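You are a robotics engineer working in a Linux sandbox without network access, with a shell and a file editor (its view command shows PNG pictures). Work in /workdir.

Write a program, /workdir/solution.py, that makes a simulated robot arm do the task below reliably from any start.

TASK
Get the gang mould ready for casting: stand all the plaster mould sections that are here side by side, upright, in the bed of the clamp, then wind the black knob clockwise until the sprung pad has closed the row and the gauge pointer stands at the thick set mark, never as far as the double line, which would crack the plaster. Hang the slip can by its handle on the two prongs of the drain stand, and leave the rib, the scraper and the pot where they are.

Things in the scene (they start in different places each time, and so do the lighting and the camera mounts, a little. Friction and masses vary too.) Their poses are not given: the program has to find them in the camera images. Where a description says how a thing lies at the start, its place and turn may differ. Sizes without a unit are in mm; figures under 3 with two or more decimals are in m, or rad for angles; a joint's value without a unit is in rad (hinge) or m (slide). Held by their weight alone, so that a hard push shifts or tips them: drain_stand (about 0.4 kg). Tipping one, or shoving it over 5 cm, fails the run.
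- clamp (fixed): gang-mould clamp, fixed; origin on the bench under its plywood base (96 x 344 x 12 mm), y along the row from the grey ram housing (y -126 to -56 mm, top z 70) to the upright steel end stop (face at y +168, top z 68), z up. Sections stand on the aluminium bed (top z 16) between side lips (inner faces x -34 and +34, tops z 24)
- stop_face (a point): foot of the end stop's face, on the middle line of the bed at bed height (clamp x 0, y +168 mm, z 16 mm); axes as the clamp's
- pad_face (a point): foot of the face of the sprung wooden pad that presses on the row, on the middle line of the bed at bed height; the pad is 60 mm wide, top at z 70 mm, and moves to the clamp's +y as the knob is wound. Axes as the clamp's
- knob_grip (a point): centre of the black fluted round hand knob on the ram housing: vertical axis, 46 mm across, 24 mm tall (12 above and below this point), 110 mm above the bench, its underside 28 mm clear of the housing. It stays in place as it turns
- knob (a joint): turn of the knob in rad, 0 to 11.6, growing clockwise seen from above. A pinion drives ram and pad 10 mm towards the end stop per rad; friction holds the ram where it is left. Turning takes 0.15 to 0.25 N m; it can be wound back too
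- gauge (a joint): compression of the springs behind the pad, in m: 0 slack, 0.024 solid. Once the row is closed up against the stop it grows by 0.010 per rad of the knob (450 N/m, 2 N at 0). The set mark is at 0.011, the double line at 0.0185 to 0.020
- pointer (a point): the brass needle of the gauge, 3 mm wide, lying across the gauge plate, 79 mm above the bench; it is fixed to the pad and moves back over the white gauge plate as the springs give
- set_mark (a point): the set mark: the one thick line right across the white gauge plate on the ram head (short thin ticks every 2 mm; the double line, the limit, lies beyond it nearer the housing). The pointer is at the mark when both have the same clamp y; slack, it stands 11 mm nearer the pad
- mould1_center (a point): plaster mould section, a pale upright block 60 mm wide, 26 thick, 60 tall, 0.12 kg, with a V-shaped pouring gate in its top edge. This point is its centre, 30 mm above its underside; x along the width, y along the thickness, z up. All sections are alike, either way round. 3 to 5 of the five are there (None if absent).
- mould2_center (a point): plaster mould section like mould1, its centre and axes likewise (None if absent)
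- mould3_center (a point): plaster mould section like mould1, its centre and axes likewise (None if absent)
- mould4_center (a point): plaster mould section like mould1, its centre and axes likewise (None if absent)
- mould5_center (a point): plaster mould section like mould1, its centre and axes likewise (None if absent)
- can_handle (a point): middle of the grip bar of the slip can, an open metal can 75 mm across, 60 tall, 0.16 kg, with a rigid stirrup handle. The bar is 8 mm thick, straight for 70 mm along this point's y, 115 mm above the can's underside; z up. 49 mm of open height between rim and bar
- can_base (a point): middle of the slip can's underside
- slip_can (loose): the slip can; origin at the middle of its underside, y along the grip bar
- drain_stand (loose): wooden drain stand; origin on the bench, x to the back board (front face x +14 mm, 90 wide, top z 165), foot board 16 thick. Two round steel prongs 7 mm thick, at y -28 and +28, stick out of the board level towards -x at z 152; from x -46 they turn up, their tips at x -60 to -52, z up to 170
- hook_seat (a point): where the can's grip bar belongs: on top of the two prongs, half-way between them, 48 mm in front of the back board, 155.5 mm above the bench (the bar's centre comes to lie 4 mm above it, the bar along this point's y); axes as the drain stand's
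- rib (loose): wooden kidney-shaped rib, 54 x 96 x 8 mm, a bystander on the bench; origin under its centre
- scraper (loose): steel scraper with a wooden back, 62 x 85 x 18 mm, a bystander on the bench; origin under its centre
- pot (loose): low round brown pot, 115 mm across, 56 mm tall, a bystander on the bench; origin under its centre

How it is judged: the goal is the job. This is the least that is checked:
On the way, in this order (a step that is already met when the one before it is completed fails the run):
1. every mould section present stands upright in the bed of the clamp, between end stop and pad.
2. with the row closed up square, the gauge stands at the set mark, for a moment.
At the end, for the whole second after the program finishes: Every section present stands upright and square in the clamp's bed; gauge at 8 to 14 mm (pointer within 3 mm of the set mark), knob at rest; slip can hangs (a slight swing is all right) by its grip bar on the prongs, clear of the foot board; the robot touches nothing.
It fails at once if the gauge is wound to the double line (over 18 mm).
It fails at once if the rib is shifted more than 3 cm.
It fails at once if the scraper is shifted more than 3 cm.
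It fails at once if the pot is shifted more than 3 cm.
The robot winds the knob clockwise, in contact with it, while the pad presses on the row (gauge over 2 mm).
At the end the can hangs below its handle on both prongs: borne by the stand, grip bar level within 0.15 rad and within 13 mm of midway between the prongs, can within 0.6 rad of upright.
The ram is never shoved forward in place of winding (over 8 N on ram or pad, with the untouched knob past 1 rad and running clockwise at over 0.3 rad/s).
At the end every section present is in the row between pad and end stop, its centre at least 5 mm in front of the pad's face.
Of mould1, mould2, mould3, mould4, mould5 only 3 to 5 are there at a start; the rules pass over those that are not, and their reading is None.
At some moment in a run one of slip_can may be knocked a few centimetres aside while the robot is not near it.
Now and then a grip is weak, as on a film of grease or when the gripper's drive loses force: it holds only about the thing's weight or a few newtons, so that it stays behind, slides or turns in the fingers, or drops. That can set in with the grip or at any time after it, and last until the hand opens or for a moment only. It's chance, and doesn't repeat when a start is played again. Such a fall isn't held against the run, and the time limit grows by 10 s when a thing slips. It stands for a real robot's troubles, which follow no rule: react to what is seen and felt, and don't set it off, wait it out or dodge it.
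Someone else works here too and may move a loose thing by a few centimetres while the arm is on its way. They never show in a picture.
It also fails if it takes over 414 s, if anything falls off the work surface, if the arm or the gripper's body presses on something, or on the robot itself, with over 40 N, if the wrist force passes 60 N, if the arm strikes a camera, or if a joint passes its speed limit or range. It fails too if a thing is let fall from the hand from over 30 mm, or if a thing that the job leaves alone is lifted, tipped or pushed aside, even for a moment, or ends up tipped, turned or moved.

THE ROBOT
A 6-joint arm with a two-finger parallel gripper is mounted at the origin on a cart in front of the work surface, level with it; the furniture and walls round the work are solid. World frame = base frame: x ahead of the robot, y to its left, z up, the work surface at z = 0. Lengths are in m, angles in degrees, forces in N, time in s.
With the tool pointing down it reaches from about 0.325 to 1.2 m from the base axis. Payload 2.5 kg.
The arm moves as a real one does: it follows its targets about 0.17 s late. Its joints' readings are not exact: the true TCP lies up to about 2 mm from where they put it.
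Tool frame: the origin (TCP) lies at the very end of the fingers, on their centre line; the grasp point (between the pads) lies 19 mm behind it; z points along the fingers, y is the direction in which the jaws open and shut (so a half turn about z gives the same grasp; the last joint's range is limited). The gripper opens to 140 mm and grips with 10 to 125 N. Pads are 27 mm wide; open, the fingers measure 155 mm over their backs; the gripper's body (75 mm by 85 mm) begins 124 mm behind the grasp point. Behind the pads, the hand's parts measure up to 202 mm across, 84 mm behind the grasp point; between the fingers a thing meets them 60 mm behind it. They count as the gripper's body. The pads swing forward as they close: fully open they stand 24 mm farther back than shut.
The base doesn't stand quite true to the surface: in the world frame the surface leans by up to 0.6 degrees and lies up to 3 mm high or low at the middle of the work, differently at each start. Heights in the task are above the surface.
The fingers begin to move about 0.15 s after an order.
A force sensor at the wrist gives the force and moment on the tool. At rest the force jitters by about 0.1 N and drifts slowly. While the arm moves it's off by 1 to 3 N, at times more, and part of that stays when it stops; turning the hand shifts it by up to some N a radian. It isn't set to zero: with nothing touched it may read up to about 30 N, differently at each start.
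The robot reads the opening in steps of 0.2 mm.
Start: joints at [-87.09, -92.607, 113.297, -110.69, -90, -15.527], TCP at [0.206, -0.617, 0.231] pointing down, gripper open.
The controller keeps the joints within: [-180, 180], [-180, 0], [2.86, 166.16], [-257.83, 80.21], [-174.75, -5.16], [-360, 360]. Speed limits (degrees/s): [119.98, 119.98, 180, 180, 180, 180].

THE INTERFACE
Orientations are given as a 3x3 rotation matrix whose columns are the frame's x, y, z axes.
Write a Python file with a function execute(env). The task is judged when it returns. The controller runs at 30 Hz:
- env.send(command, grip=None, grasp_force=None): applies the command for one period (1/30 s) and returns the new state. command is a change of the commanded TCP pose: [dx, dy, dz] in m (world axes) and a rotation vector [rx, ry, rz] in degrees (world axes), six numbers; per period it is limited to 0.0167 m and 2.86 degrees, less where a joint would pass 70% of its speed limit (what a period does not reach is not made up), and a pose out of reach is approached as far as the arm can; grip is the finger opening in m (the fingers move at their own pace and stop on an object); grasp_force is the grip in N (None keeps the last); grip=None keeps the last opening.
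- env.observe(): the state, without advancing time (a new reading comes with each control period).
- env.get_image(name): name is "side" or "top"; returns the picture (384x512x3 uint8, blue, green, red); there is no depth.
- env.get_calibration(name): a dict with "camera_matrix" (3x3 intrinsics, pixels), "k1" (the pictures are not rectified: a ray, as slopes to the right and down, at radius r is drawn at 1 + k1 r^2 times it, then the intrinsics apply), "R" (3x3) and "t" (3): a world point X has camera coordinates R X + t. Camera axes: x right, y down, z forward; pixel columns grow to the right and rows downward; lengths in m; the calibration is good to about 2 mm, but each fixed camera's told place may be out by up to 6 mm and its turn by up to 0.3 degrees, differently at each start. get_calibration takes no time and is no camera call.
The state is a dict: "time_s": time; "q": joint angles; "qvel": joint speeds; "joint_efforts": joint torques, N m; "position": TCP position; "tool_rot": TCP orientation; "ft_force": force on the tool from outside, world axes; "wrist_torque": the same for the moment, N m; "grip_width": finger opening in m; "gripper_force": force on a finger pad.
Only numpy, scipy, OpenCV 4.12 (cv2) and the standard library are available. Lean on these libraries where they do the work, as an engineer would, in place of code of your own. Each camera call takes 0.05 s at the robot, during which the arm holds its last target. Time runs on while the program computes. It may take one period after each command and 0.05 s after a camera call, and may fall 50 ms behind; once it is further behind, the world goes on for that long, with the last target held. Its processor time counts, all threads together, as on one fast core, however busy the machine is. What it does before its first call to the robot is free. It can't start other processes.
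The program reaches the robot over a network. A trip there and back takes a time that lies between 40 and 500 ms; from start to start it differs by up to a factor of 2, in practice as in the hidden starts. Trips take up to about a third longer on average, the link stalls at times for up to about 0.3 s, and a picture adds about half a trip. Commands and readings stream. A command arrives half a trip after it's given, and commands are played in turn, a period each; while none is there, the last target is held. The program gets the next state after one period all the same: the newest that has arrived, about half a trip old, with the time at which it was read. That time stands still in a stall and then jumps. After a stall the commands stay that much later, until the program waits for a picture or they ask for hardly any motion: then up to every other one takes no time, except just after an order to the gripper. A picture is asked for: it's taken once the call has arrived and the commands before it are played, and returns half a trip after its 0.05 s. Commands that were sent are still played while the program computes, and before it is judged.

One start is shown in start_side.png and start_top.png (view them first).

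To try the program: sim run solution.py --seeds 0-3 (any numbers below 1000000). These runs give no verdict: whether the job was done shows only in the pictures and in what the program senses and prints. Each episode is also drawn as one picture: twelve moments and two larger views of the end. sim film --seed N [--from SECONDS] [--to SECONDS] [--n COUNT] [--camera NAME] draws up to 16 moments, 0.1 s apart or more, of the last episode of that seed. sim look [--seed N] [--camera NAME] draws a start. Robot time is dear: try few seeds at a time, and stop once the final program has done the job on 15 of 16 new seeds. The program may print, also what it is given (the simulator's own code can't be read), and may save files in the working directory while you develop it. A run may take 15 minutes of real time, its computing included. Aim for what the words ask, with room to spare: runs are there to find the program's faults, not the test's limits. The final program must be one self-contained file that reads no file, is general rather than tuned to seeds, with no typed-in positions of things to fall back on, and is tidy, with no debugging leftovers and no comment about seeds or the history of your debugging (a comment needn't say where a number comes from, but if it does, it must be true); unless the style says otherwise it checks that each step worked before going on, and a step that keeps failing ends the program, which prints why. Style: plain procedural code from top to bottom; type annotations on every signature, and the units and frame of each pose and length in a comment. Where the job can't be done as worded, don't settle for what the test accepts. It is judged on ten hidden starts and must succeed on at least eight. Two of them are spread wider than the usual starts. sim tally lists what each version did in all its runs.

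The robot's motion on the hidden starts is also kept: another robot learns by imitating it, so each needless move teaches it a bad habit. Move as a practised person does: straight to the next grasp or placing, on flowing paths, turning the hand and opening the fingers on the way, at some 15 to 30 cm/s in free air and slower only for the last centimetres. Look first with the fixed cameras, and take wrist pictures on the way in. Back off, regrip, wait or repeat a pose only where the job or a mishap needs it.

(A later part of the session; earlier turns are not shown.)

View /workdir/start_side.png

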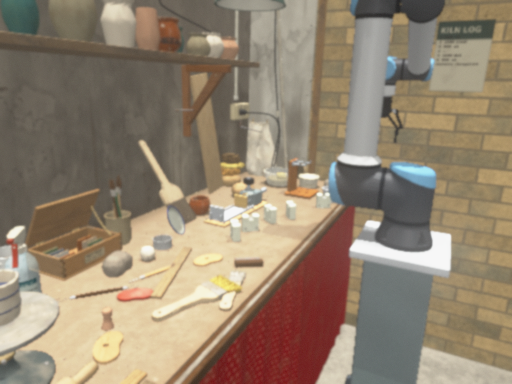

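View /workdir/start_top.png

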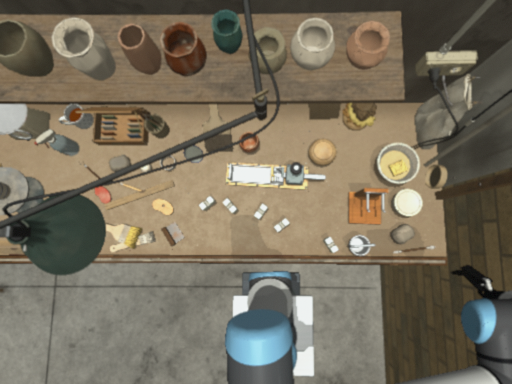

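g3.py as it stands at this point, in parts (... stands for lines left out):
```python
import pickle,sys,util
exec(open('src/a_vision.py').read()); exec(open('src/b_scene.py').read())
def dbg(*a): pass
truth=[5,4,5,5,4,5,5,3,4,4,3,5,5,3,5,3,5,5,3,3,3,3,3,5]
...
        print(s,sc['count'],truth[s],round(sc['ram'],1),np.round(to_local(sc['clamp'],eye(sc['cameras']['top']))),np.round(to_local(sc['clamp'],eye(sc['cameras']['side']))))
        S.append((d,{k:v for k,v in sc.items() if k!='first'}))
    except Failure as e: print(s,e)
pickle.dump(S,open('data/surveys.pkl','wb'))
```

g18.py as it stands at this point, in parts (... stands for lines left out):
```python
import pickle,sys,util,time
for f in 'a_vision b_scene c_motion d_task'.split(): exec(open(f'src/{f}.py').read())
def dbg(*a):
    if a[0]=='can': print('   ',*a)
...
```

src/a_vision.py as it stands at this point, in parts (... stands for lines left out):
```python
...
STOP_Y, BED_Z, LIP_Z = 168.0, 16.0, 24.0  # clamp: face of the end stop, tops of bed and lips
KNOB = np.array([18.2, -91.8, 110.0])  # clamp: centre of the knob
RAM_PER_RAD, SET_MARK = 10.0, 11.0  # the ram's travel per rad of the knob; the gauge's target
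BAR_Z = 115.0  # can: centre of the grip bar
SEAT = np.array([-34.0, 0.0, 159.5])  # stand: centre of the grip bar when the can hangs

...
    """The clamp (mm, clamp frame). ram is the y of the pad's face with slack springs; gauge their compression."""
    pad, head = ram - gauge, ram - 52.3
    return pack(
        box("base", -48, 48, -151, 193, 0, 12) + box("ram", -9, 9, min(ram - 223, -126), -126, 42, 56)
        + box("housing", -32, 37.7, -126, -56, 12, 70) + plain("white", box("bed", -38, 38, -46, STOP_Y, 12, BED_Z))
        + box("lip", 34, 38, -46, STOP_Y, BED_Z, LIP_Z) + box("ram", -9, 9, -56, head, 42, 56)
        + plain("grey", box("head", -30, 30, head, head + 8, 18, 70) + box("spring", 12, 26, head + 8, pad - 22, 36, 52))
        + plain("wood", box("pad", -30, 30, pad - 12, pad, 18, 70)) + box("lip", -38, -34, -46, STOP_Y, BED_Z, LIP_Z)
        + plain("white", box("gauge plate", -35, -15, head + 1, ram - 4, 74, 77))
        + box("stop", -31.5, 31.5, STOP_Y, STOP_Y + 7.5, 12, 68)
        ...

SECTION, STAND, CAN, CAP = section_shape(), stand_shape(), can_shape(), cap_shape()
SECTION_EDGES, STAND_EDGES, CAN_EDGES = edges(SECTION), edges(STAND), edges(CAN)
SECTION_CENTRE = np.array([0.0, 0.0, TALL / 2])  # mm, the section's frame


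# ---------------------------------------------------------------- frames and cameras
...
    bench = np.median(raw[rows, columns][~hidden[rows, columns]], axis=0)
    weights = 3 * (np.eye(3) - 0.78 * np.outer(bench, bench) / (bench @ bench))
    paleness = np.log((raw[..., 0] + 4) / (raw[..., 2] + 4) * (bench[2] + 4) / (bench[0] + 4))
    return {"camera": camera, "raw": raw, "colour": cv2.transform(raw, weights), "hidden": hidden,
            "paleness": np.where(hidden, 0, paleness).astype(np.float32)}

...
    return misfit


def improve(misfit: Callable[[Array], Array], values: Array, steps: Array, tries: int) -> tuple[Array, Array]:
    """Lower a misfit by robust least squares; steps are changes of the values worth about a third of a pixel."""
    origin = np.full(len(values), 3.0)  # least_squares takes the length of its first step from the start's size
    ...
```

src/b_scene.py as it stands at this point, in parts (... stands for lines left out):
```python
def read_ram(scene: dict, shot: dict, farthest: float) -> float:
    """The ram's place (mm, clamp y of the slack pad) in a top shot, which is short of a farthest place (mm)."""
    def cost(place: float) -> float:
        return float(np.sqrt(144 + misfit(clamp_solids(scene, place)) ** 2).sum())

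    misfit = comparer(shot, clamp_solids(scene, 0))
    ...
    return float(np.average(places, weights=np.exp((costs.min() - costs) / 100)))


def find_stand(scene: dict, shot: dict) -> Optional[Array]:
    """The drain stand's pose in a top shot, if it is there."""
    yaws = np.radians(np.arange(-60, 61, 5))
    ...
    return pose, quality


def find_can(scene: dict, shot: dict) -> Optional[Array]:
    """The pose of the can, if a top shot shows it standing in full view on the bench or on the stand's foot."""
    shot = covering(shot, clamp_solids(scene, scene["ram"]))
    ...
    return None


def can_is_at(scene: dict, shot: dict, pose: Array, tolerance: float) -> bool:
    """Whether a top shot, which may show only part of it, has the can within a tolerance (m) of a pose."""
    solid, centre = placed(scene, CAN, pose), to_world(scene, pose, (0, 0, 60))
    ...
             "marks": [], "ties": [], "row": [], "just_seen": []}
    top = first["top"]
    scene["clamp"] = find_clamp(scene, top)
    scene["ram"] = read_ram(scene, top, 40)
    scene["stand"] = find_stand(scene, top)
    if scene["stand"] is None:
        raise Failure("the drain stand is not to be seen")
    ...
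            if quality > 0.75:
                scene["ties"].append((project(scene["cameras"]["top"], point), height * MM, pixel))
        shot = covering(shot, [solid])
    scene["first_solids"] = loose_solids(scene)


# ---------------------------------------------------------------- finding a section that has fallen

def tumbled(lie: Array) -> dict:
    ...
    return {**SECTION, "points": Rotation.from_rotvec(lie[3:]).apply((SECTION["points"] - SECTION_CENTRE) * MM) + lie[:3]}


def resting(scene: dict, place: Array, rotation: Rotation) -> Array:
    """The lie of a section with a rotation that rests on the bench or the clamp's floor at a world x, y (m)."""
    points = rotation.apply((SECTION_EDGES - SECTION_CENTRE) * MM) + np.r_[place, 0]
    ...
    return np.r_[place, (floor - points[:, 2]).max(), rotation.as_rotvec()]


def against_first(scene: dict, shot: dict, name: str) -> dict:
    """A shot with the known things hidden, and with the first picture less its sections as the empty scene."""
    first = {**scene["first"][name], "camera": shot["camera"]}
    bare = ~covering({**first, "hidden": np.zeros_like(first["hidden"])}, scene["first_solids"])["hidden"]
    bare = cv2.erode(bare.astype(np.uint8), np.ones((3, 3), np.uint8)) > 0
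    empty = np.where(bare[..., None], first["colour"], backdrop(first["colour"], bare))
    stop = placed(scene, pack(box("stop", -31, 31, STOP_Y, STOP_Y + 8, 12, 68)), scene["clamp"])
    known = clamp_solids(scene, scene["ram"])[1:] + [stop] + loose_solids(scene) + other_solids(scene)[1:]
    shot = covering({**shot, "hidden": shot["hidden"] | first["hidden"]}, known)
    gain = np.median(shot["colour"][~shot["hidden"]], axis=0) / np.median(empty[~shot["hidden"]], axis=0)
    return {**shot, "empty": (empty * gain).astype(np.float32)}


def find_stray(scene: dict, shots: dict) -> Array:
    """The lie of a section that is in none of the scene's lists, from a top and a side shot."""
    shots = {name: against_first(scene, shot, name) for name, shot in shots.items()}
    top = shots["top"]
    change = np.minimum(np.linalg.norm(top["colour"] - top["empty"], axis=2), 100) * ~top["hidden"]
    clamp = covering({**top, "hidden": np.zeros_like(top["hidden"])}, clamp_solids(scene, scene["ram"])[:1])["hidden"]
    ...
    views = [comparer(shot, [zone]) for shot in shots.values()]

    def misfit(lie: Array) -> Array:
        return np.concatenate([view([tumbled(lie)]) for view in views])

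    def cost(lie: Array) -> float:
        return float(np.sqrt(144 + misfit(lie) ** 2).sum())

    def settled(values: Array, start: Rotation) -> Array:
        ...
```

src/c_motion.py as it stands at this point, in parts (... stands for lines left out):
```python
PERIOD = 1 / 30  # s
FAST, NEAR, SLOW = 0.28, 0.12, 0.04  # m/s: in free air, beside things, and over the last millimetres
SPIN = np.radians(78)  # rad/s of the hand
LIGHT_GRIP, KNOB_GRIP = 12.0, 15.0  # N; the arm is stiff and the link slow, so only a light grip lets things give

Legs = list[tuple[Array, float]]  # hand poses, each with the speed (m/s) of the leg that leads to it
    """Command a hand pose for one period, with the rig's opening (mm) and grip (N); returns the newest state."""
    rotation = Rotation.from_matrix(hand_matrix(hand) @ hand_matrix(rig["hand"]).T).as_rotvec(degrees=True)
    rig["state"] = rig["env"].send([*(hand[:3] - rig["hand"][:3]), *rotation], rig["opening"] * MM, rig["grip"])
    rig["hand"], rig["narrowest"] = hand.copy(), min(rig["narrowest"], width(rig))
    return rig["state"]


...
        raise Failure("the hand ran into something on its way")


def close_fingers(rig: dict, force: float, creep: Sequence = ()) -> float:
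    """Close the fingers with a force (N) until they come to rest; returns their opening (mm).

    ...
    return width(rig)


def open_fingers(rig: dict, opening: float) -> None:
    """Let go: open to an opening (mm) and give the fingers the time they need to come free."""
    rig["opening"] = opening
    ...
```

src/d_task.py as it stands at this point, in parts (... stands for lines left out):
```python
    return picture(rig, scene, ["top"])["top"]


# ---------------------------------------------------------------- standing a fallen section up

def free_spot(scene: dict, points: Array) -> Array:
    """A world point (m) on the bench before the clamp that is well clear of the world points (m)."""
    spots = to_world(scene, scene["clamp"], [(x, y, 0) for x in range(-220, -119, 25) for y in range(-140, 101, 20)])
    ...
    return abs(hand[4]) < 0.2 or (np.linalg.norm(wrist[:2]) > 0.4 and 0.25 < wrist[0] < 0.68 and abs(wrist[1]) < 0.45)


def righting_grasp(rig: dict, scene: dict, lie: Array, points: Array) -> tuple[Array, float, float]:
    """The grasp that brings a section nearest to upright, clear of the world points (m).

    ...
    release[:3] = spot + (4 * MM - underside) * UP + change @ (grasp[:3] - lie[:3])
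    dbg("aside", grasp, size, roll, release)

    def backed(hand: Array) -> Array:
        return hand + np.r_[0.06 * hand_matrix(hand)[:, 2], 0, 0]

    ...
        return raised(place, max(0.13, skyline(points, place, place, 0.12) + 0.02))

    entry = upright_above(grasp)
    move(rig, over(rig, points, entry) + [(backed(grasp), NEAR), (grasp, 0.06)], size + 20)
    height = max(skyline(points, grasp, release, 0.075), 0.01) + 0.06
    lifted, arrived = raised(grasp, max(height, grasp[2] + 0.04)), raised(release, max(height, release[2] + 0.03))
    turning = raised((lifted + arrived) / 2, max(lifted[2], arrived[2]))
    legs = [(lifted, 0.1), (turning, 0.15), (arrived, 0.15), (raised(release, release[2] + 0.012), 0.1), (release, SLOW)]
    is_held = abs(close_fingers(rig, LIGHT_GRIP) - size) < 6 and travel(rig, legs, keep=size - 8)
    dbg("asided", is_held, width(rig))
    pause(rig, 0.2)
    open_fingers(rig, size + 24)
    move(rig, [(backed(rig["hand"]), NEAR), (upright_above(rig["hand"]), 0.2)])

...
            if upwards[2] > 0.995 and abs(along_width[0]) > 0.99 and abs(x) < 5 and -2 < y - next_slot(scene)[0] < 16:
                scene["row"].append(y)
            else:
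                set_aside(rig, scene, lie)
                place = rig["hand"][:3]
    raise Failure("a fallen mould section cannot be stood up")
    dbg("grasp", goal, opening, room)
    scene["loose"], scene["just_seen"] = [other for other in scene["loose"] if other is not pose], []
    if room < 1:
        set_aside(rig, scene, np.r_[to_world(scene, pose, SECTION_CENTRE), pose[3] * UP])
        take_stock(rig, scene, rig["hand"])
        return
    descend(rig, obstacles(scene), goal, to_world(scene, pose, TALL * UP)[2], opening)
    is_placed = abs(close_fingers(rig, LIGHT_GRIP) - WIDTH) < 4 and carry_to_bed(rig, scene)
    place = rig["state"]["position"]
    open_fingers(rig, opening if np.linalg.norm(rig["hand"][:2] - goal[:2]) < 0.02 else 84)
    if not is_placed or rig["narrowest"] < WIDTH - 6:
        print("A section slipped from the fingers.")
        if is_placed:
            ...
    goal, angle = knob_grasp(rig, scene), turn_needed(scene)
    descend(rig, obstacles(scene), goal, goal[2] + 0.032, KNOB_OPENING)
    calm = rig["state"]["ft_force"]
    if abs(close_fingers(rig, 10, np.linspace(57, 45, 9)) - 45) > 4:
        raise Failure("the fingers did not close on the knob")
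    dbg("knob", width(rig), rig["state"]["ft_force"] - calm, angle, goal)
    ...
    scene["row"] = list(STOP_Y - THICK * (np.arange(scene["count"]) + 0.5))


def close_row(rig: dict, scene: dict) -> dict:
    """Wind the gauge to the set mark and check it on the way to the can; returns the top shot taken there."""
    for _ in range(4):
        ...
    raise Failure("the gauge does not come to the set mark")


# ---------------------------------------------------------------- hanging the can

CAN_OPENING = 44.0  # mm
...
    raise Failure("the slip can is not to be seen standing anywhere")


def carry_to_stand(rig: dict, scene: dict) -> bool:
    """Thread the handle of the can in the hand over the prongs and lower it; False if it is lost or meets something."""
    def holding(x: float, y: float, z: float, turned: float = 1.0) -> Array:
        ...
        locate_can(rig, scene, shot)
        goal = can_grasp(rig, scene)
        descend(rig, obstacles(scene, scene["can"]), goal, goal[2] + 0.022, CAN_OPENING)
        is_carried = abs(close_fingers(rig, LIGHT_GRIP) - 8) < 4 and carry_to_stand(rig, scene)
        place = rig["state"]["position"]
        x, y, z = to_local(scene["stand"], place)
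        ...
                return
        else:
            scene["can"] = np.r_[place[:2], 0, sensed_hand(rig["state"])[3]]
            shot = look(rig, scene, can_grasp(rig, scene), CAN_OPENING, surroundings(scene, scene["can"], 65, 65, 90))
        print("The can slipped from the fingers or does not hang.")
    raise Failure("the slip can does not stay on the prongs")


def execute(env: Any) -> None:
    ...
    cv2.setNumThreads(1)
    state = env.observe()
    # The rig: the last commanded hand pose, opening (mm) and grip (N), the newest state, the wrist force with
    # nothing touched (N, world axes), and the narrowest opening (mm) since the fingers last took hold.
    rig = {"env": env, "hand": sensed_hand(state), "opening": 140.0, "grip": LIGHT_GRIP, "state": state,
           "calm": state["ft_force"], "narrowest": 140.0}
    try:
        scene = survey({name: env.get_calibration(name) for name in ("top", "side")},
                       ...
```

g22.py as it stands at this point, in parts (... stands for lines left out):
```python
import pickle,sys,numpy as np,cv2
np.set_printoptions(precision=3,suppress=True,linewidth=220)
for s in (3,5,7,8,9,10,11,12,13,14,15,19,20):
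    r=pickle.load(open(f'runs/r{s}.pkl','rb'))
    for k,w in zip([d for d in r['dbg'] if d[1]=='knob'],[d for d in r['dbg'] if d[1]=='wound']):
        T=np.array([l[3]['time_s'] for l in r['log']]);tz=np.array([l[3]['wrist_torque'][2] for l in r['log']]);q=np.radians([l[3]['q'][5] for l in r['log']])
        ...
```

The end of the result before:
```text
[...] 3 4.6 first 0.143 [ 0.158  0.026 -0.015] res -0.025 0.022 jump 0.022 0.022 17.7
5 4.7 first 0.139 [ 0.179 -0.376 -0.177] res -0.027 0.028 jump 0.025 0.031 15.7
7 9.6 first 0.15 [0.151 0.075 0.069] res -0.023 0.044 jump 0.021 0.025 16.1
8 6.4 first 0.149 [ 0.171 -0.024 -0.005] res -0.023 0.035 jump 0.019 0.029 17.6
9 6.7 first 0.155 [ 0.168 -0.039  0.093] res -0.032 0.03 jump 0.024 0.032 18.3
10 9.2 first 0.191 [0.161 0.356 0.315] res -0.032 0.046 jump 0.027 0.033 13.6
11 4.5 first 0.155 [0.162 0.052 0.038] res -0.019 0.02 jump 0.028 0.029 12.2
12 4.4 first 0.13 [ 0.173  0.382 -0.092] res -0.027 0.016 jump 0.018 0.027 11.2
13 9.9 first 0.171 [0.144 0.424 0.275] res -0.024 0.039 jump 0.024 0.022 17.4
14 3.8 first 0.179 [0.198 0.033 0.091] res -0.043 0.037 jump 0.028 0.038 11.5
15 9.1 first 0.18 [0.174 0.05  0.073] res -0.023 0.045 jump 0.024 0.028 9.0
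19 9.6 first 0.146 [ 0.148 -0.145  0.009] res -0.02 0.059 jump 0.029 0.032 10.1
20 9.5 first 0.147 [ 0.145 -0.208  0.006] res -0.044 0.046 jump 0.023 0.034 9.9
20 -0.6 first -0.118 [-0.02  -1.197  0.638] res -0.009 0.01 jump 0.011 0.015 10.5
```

```bash
cd /workdir && export OMP_NUM_THREADS=1 OPENBLAS_NUM_THREADS=1; python3 g3.py >/dev/null; cat > g23.py <<'E'
import pickle,sys,util
exec(open('src/a_vision.py').read()); exec(open('src/b_scene.py').read())
def dbg(*a): pass
np.set_printoptions(precision=1,suppress=True,linewidth=220)
S=pickle.load(open('data/surveys.pkl','rb'));H0=np.array([.2056,-.6166,.231,np.radians(-161.56),0])
out=[];R=[]
for s,(d,sc) in enumerate(S):
    shot=make_shot(sc['cameras']['top'],d['top'],arm_balls(H0,140));r0=sc['ram']
    def prof(img,xs,ys,z):
        g=np.stack(np.meshgrid(xs,ys+r0,z),-1)[:,:,0]
        return cv2.remap(img,project(shot['camera'],to_world(sc,sc['clamp'],g)).astype(np.float32),None,cv2.INTER_LINEAR)
    ys=np.arange(-20,8,.25);c=prof(shot['raw'],np.arange(0,24.),ys,70).mean(1)
    o=c[:,2]-c[:,0];o=np.clip(o-.5*o.max()-.5*np.percentile(o,20),0,None);pad=o@ys/o.sum()+6
    ys=np.arange(-235,-211,.25);c=prof(shot['raw'],np.arange(-6,6.),ys,56).mean(1)
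    b=np.median(shot['raw'][200:240,200:330],(0,1));o=c[:,0]-c[:,2]*b[0]/b[2];o=(o-o[:16].mean())/(o[-16:].mean()-o[:16].mean());tail=ys[-1]-o.sum()*.25+223
    R.append((pad,tail,np.degrees(sc['clamp'][3])))
    if s in (1,3,6,16,17,18,20,21,22):
        a=np.vstack([prof(shot['raw'],np.arange(-45,40,.4),np.arange(25,-75,-.4),70),prof(shot['raw'],np.arange(-45,40,.4),np.arange(-200,-240,-.4),56)]).astype(np.uint8)
        for y in (0,-12,-52.3): cv2.line(a,(180,int((25-y)/.4)),(212,int((25-y)/.4)),(0,0,255))
        cv2.line(a,(130,250+57),(212,250+57),(0,0,255));cv2.putText(a,str(s),(3,15),0,.6,(0,0,255),2);out.append(a)
R=np.array(R);print(R.T);print(R.mean(0),R.std(0),(R[:,0]-R[:,1]).std(),(R[:,0]+R[:,1]).std()/2)
cv2.imwrite('m.png',np.hstack(out))
E
python3 g23.py
```

View /workdir/m.png

```text
[[  1.1   0.1   0.8   0.6   1.   -0.8   0.2   0.    1.2   0.7  -1.5   0.3   0.1  -0.6  -0.   -1.2   0.4   1.3   1.   -0.    1.   -1.4   1.    2.4]
 [ -0.    0.    1.1   0.6   1.1  -0.9  -0.7   0.4   1.2   1.2  -1.3   1.2  -0.7  -0.8  -0.4  -1.4  -0.3   0.3   1.5  -0.2  -1.3  -2.7   0.1  -0.2]
 [-11.5  10.1  -9.6   1.8  -9.9  -5.4   8.5  -6.4   6.3   6.4  -8.2 -10.7  -7.7  -5.6   8.5 -10.5  -3.6  -3.3  -9.6 -10.2   0.8   1.4   3.1  -9.4]]
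[ 0.3 -0.1 -3.1] [0.9 1.  7.1] 0.8192863667928528 0.8721800463543206
```

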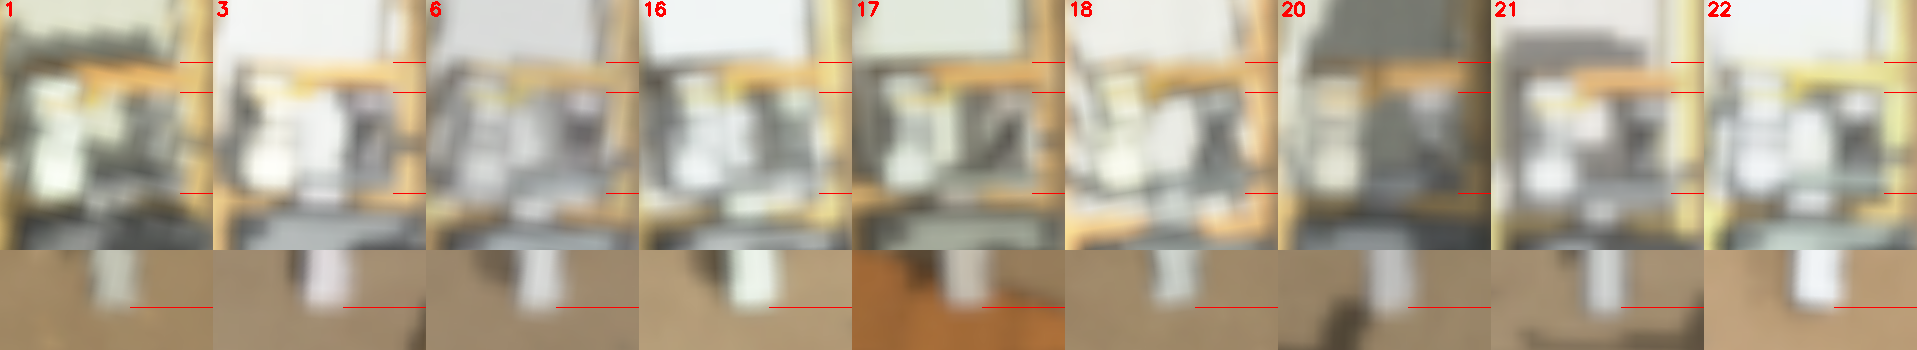

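```bash
cd /workdir && export OMP_NUM_THREADS=1 OPENBLAS_NUM_THREADS=1; python3 - <<'E'
def sub(p,a,b):
    s=open(p).read(); assert s.count(a)==1,(p,a,s.count(a)); open(p,'w').write(s.replace(a,b))
def between(p,a,b,new):
    s=open(p).read(); i=s.index(a); j=s.index(b,i); open(p,'w').write(s[:i]+new+s[j:])
A,B,C,D=[f'src/{f}.py' for f in 'a_vision b_scene c_motion d_task'.split()]
sub(A,'''SECTION_CENTRE = np.array([0.0, 0.0, TALL / 2])  # mm, the section's frame
''','''SECTION_CENTRE, CAN_CENTRE = TALL / 2 * UP, 28 * UP  # mm, each in its thing's frame
''')
sub(A,'''    return {"camera": camera, "raw": raw, "colour"''','''    return {"camera": camera, "raw": raw, "bench": bench, "colour"''')
sub(A,'''def improve(''','''def total(misfit: Array) -> float:
    """A misfit as one number, in which large errors count only in proportion."""
    return float(np.sqrt(12 ** 2 + misfit ** 2).sum())


def improve(''')
sub(B,'''        return float(np.sqrt(144 + misfit(clamp_solids(scene, place)) ** 2).sum())''','''        return total(misfit(clamp_solids(scene, place)))''')
sub(B,'''        return float(np.sqrt(144 + misfit(lie) ** 2).sum())''','''        return total(misfit(lie))''')
sub(B,'''def find_stand(''','''def clamp_profile(scene: dict, shot: dict, xs: Array, ys: Array, z: float) -> Array:
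    """The colours of a shot at each of the ys, averaged over the xs, at a height z (mm, clamp frame)."""
    pixels = project(shot["camera"], to_world(scene, scene["clamp"], np.stack(np.meshgrid(xs, ys, z), -1)[:, :, 0]))
    return cv2.remap(shot["raw"], pixels.astype(np.float32), None, cv2.INTER_LINEAR).mean(1)


def read_pad(scene: dict, shot: dict, near: float) -> float:
    """The clamp y (mm) of the pad's face, close to a given one, by the hue of its wood in a top shot."""
    ys = near + np.arange(-20, 8, 0.25)
    blue, _, red = clamp_profile(scene, shot, np.arange(0, 24), ys, 70).T
    wood = red - blue - np.percentile(red - blue, 20)
    return float(np.average(ys, weights=np.maximum(wood - wood.max() / 2, 1e-6))) + PAD_THICK / 2


def read_tail(scene: dict, shot: dict, near: float) -> float:
    """The ram's place (mm, clamp y of the slack pad), close to a given one, by where its tail ends in a top shot."""
    places = near + np.arange(-12, 12, 0.25)
    blue, _, red = clamp_profile(scene, shot, np.arange(-6, 6), places - RAM_LENGTH, 56).T
    steel = blue - red * shot["bench"][0] / shot["bench"][2]
    share = (steel - steel[:16].mean()) / (steel[-16:].mean() - steel[:16].mean())
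    return float(places[-1] - 0.25 * share.sum())


def find_stand(''')
sub(B,'''    scene["ram"] = read_ram(scene, top, 40)
''','''    ram = read_ram(scene, top, 40)
    scene["ram"] = np.median([ram, read_pad(scene, top, ram), read_tail(scene, top, ram)])
    dbg("ram", ram, read_pad(scene, top, ram), read_tail(scene, top, ram))
''')
sub(A,'min(ram - 223, -126)','min(ram - RAM_LENGTH, -126)')
sub(A,'pad - 12, pad, 18, 70','pad - PAD_THICK, pad, 18, 70')
sub(A,'''BAR_Z = 115.0''','''PAD_THICK, RAM_LENGTH = 12.0, 223.0  # the ram's length is from its tail to the face of the slack pad
BAR_Z = 115.0''')
# fallen things
between(B,'# ---------------------------------------------------------------- finding a section that has fallen','def resting','''# ---------------------------------------------------------------- finding a thing that has fallen

def tumbled(shape: dict, centre: Array, lie: Array) -> dict:
    """A shape placed by its lie: the world point (m) of its centre (mm, own frame) and its rotation vector (rad)."""
    return {**shape, "points": Rotation.from_rotvec(lie[3:]).apply((shape["points"] - centre) * MM) + lie[:3]}


''')
between(B,'def against_first','def find_stray','''def against_first(scene: dict, shot: dict, name: str, known: list[dict]) -> dict:
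    """A shot with some placed shapes hidden, and with the first picture less sections and can as the empty scene."""
    first = {**scene["first"][name], "camera": shot["camera"]}
    bare = ~covering({**first, "hidden": np.zeros_like(first["hidden"])}, scene["first_solids"])["hidden"]
    bare = cv2.erode(bare.astype(np.uint8), np.ones((3, 3), np.uint8)) > 0
    empty = np.where(bare[..., None], first["colour"], backdrop(first["colour"], bare))
    shot = covering({**shot, "hidden": shot["hidden"] | first["hidden"]}, known)
    gain = np.median(shot["colour"][~shot["hidden"]], axis=0) / np.median(empty[~shot["hidden"]], axis=0)
    return {**shot, "empty": (empty * gain).astype(np.float32)}


def find_toppled_can(scene: dict, shot: dict) -> Optional[Array]:
    """The lie of the can, with its bar taken as level, if a top shot shows it on its side close to its last place."""
    def lying(values: Array) -> Array:
        """The lie for a world x and y (m), the heading from base to handle and the roll about that (rad)."""
        rotation = Rotation.from_euler("zyz", [values[3], np.pi / 2, values[2]])
        return np.r_[to_world(scene, np.r_[values[:2], place[2], 0], 37 * UP), rotation.as_rotvec()]

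    def misfit(values: Array) -> Array:
        return view([tumbled(CAN, CAN_CENTRE, lying(values))])

    places = [pose for pose, _ in can_places(scene, shot) if np.linalg.norm(pose[:2] - scene["can"][:2]) < 0.17]
    if not places:
        return None
    place = places[0]
    view = comparer(against_first(scene, shot, "top", []), [placed(scene, pack(drum("zone", 0, 0, 105, 0, 80)), place)])
    starts = [np.r_[place[:2], heading, roll] for heading in np.radians(np.arange(0, 360, 12)) for roll in (-0.8, 0, 0.8)]
    values = starts[np.argmin([total(misfit(start)) for start in starts])]
    for _ in range(2):
        values, rest = improve(misfit, values, np.array([1.5 * MM, 1.5 * MM, 0.03, 0.1]), 6)
    upright, _ = fit_can(scene, shot, place)
    dbg("toppled", values, total(rest) / total(view([placed(scene, CAN, upright)])))
    return lying(values * [1, 1, 1, 0]) if total(rest) < total(view([placed(scene, CAN, upright)])) else None


''')
sub(B,'''    shots = {name: against_first(scene, shot, name) for name, shot in shots.items()}
''','''    stop = placed(scene, pack(box("stop", -31, 31, STOP_Y, STOP_Y + 8, 12, 68)), scene["clamp"])
    known = clamp_solids(scene, scene["ram"])[1:] + loose_solids(scene) + [stop, placed(scene, CAN, scene["can"])]
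    shots = {name: against_first(scene, shot, name, known) for name, shot in shots.items()}
''')
sub(B,'view([tumbled(lie)])','view([tumbled(SECTION, SECTION_CENTRE, lie)])')
sub(B,'scene["first_solids"] = loose_solids(scene)','scene["first_solids"] = loose_solids(scene) + [placed(scene, CAN, scene["can"])]')
between(B,'def find_can(','def can_is_at','''def can_places(scene: dict, shot: dict) -> list[tuple[Array, float]]:
    """Rough poses, with scores, of pale things of the can's size in a top shot; on the bench or on the stand's foot."""
    shot = covering(shot, clamp_solids(scene, scene["ram"]))
    scenery = scene["first"]["top"].get("scenery", False)  # such as the floor, which the can may overhang
    shot["paleness"] = np.where(scenery, np.minimum(shot["paleness"], 0.16), shot["paleness"])
    places = []
    for pose, score in search(shot, (0.1, 0.35), 0.05, [circle(0, 0, 0, 38)[:, :2]], [0], 4):
        x, y, _ = to_local(scene["stand"], pose[:3])
        pose[2] = 16 * MM if -92 < x < 14 and abs(y) < 63 else 0
        score += 0.12 * ("can" in scene and np.linalg.norm(pose[:2] - scene["can"][:2]) < 0.1)
        if score > 0.62 and not is_scenery(scene, placed(scene, CAN, pose)):
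            places.append((pose, score))
    return places


def find_can(scene: dict, shot: dict) -> Optional[Array]:
    """The pose of the can, if a top shot shows it standing in full view."""
    for pose, score in can_places(scene, shot):
        if hidden_share(shot, placed(scene, CAN, pose)) > 0.15:
            return None
        pose, quality = fit_can(scene, shot, pose)
        dbg("can", pose, score, quality, pale_share(shot, placed(scene, CAN, pose), 0.12))
        if score + quality > 1.45 and pale_share(shot, placed(scene, CAN, pose), 0.12) > 0.85:
            return pose if hidden_share(shot, placed(scene, CAN, pose)) < 0.1 else None
    return None


''')
# motion
sub(C,'LIGHT_GRIP, KNOB_GRIP = 12.0, 15.0','LIGHT_GRIP, KNOB_GRIP = 10.0, 15.0')
sub(C,'''    rig["hand"], rig["narrowest"] = hand.copy(), min(rig["narrowest"], width(rig))
''','''    rig["hand"] = hand.copy()
    rig["felt"].append(rig["state"])
''')
between(C,'def close_fingers','def open_fingers','''def close_fingers(rig: dict, creep: Sequence = ()) -> float:
    """Close the fingers lightly until they come to rest; returns their opening (mm).

    On the way they are sent through the openings (mm) in creep, a period each.
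    """
    rig["grip"], rig["felt"] = LIGHT_GRIP, []
    for opening in (*creep, *np.zeros(75)):
        rig["opening"] = opening
        state = step(rig, rig["hand"])
        earlier = [old["grip_width"] / MM for old in rig["felt"] if old["time_s"] < state["time_s"] - 0.06]
        is_still = bool(earlier) and abs(earlier[-1] - width(rig)) < 0.5
        if is_still and (state["gripper_force"] > 0.3 or width(rig) < 1):
            break
    rig["opening"] = 0.0
    return width(rig)


''')
# task
between(D,'# ---------------------------------------------------------------- standing a fallen section up','def free_spot','''# ---------------------------------------------------------------- standing a fallen thing up

# How a fallen thing is held, in mm: its shape, its centre (own frame), the least height of that centre above
# the bench, and its grips: the axis (own frame) along which the jaws close, its size there, and the opening.
SECTION_HOLD = {"shape": SECTION, "centre": SECTION_CENTRE, "low": THICK / 2, "grips": [(0, WIDTH, 80.0), (1, THICK, 46.0)]}
CAN_HOLD = {"shape": CAN, "centre": CAN_CENTRE, "low": CAN_CENTRE[2], "grips": [(1, 73.0, 106.0)]}


''')
between(D,'def righting_grasp','    def backed','''def righting_grasp(rig: dict, hold: dict, lie: Array, points: Array) -> tuple[Array, float, float, float]:
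    """The grasp that brings a thing nearest to upright, clear of the world points (m).

    Returns the hand pose, the thing's size and the opening (mm), and the roll (rad) about the jaws' direction
    to make before setting it down. The hand leans by half the roll before it, and the other way after it.
    """
    axes, options = Rotation.from_rotvec(lie[3:]).as_matrix(), []
    for rank, (axis, size, opening) in enumerate(hold["grips"]):
        if abs(axes[2, axis]) < 0.7:
            yaw = hand_at(lie[:3], np.arctan2(axes[1, axis], axes[0, axis]), rig["hand"][3], np.radians(200))[3]
            _, sideways, upwards = axes[:, 2] @ turn(yaw)
            tilt = np.arctan2(-sideways, upwards)
            options += [(abs(quarters), rank, quarters * np.pi / 2 - tilt, yaw, size, opening) for quarters in range(-2, 3)
                        if abs(quarters * np.pi / 2 - tilt) < 1.8]
    for _, _, roll, yaw, size, opening in sorted(options):
        for short in range(-14, 12, 5):  # mm by which the finger tips stop short of the thing's centre
            hand = np.r_[lie[:3], yaw, -roll / 2]
            hand[:3] += (short - tips_back(size)) * MM * hand_matrix(hand)[:, 2]
            lowest = hold["low"] + short * np.cos(roll / 2) - 14 * abs(np.sin(roll / 2))  # mm, pads above the bench
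            if lowest > 6.5 and lean_is_safe(hand) and hand_room(points, hand, opening) > 2:
                return hand, size, opening, roll
    raise Failure("there is no room to take hold of a thing that has fallen or is hemmed in")


def set_aside(rig: dict, scene: dict, hold: dict, lie: Array, points: Array) -> None:
    """Move a thing that has fallen or is hemmed in by world points (m) to a free spot, a step nearer to upright."""
    grasp, size, opening, roll = righting_grasp(rig, hold, lie, points)
    spot = free_spot(scene, points)
    release = hand_at(spot, np.arctan2(spot[1], spot[0]), grasp[3], np.radians(270))
    release[4] = roll / 2
    change = hand_matrix(release) @ hand_matrix(grasp).T
    underside = ((tumbled(hold["shape"], hold["centre"], lie)["points"] - lie[:3]) @ change.T)[:, 2].min()
    release[:3] = spot + (4 * MM - underside) * UP + change @ (grasp[:3] - lie[:3])
    dbg("aside", grasp, size, roll, release)

''')
sub(D,'(grasp, 0.06)], size + 20)','(grasp, 0.06)], opening)')
sub(D,'abs(close_fingers(rig, LIGHT_GRIP) - size) < 6','abs(close_fingers(rig) - size) < 6')
sub(D,'open_fingers(rig, size + 24)','open_fingers(rig, opening + 4)')
sub(D,'                set_aside(rig, scene, lie)','                set_aside(rig, scene, SECTION_HOLD, lie, obstacles(scene))')
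sub(D,'set_aside(rig, scene, np.r_[to_world(scene, pose, SECTION_CENTRE), pose[3] * UP])','set_aside(rig, scene, SECTION_HOLD, np.r_[to_world(scene, pose, SECTION_CENTRE), pose[3] * UP], obstacles(scene))')
sub(D,'close_fingers(rig, LIGHT_GRIP) - WIDTH','close_fingers(rig) - WIDTH')
sub(D,'rig["narrowest"] < WIDTH - 6','min(state["grip_width"] for state in rig["felt"]) < (WIDTH - 6) * MM')
sub(D,'close_fingers(rig, 10, np','close_fingers(rig, np')
sub(D,'close_fingers(rig, LIGHT_GRIP) - 8','close_fingers(rig) - 8')
between(D,'def close_row','# ---------------------------------------------------------------- hanging','''def knob_followed(states: list[dict]) -> bool:
    """Whether the states of one winding show the knob's friction all the way, as they would not if the grip slipped.

    The torque sensor's own error goes round with the hand, and is fitted along with the friction.
    """
    angles, speeds, torques, widths = np.array([(np.radians(state["q"][5]), state["qvel"][5], state["wrist_torque"][2],
                                                 state["grip_width"] / MM) for state in states]).T
    taken = np.argmax(widths < 56)
    turning = (widths < 50) & (abs(speeds) > 15) & (abs(angles - angles[taken]) > 0.12)
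    turned = angles[turning] - angles[taken]
    resistance = (torques[turning] - torques[taken - 1]) * np.sign(turned)  # N m
    if len(turned) < 30:
        return False
    terms = np.c_[np.ones(len(turned)), np.cos(turned) - 1, np.sin(turned)]
    sizes = np.linalg.lstsq(terms, resistance, rcond=None)[0]
    dbg("followed", sizes, (resistance - terms @ sizes).min(), len(turned))
    return sizes[0] > 0.1 and (resistance - terms @ sizes).min() > -0.07


def close_row(rig: dict, scene: dict) -> dict:
    """Wind the gauge to the set mark and check it on the way to the can; returns the top shot taken there.

    The needle is finer than a pixel and shadows can mislead a reading of the ram. So the gauge is reckoned
    from the knob's turn, and read off the ram only if the grip has slipped or the pad has not closed the row.
    """
    for _ in range(4):
        wind(rig, scene)
        shot = look(rig, scene, can_grasp(rig, scene), CAN_OPENING, surroundings(scene, scene["can"], 34, 34, 60), 0.6)
        if hidden_share(shot, clamp_solids(scene, scene["ram"])[0]) > 0.1:
            shot = look(rig, scene, can_grasp(rig, scene), CAN_OPENING, row_surroundings(scene, -190))
        closed = scene["ram"] - gauge(scene)
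        dbg("pad", read_pad(scene, shot, closed) - closed, read_ram(scene, shot, scene["ram"] + 12) - closed, read_tail(scene, shot, scene["ram"]) - closed)
        if not knob_followed(rig["felt"]) or abs(read_pad(scene, shot, closed) - closed) > 3.5:
            scene["ram"] = min(scene["ram"], read_ram(scene, shot, scene["ram"] + 4))
            print(f"The knob may have slipped; the gauge reads {gauge(scene):.1f} mm.")
        if gauge(scene) > SET_MARK - 2:
            return shot
    raise Failure("the gauge does not come to the set mark")


''')
sub(D,'''            shot = look(rig, scene, can_grasp(rig, scene), CAN_OPENING, surroundings(scene, scene["can"], 65, 65, 90))
        print("The can slipped from the fingers or does not hang.")
''','''        print("The can slipped from the fingers or does not hang.")
        shot = stand_can_up(rig, scene, 65 if z < BAR_Z + 25 else 130)
''')
sub(D,'''def carry_to_stand(''','''def stand_can_up(rig: dict, scene: dict, radius: float) -> dict:
    """Look within a radius (mm) of where the can fell and right it if it has toppled; returns the last top shot."""
    for _ in range(5):
        shot = look(rig, scene, can_grasp(rig, scene), CAN_OPENING, surroundings(scene, scene["can"], radius, radius, 90))
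        lie = find_toppled_can(scene, shot)
        if lie is None:
            return shot
        set_aside(rig, scene, CAN_HOLD, lie, obstacles(scene, scene["can"]))
        scene["can"], radius = np.r_[rig["state"]["position"][:2], 0, rig["hand"][3]], 130
    raise Failure("the toppled slip can cannot be stood up")


def carry_to_stand(''')
sub(D,'''    # nothing touched (N, world axes), and the narrowest opening (mm) since the fingers last took hold.''','''    # nothing touched (N, world axes), and the states since the fingers last began to close.''')
sub(D,'"narrowest": 140.0}','"felt": []}')
E
cat > g24.py <<'E'
import pickle,sys,util,time
for f in 'a_vision b_scene c_motion d_task'.split(): exec(open(f'src/{f}.py').read())
def dbg(*a):
    if a[0] in('toppled',): print('   ',*a)
np.set_printoptions(precision=3,suppress=True,linewidth=220)
H0=np.array([.2056,-.6166,.231,np.radians(-161.56),0])
for s,ks in ((20,(10,11,12)),(19,(7,9,)),(14,(8,10)),(11,(8,9)),(9,(8,)),(12,(8,)),(13,(7,)),(7,(6,))):
    r=pickle.load(open(f'runs/r{s}.pkl','rb'));P=r['pics']
    sc=survey({p['name']:p['cal'] for p in P[:2]},{p['name']:p['image'] for p in P[:2]},H0);tie_views(sc)
    for k in ks:
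        p=P[k]
        if p['name']!='top': continue
        sc['row']=p['scene']['row'];sc['ram']=p['scene']['ram'];t=time.process_time()
        print(s,k,find_toppled_can(sc,make_shot(sc['cameras']['top'],p['image'],arm_balls(p['hand'],p['opening']))),time.process_time()-t)
E
python3 g24.py
```

```text
    toppled [ 0.391 -0.349  2.731 -0.003] 0.919689998480187
20 10 [ 0.391 -0.349  0.037 -1.995  0.416  1.995] 0.251996514
    toppled [ 0.391 -0.348  2.761 -0.024] 0.9221440493894211
20 11 [ 0.391 -0.348  0.037 -2.013  0.388  2.013] 0.24926279200000012
    toppled [ 0.391 -0.348  2.762 -0.037] 0.9230675983619022
20 12 [ 0.391 -0.348  0.037 -2.014  0.387  2.014] 0.23202375799999997
    toppled [ 0.395 -0.365  1.095 -0.811] 0.9258584231070529
19 7 [ 0.395 -0.365  0.037 -0.852  1.397  0.852] 0.2368486299999999
    toppled [ 0.512 -0.362  1.045  0.161] 0.9554142258973919
19 9 [ 0.512 -0.362  0.053 -0.814  1.413  0.814] 0.22693699400000034
    toppled [ 0.485 -0.41   3.103  0.017] 1.0616981596086972
14 8 None 0.22108415999999975
    toppled [ 0.488 -0.407  1.098  0.093] 1.0178443439127185
14 10 None 0.21624868600000013
    toppled [ 0.309 -0.298  4.801 -0.902] 1.0405433057134832
11 8 None 0.26031742999999974
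    toppled [ 0.311 -0.3    1.05  -0.796] 1.0351839519964032
11 9 None 0.2335020399999994
    toppled [ 0.456 -0.435  2.531 -0.18 ] 1.1442259438169387
9 8 None 0.238761094
    toppled [ 0.486 -0.323  4.619  0.77 ] 1.1479253276312373
12 8 None 0.20464142699999943
    toppled [ 0.413 -0.324  4.883 -0.232] 1.1018005351400675
13 7 None 0.21646852599999988
    toppled [ 0.303 -0.293  0.218 -0.943] 1.143279863985425
7 6 None 0.25660317700000057
```

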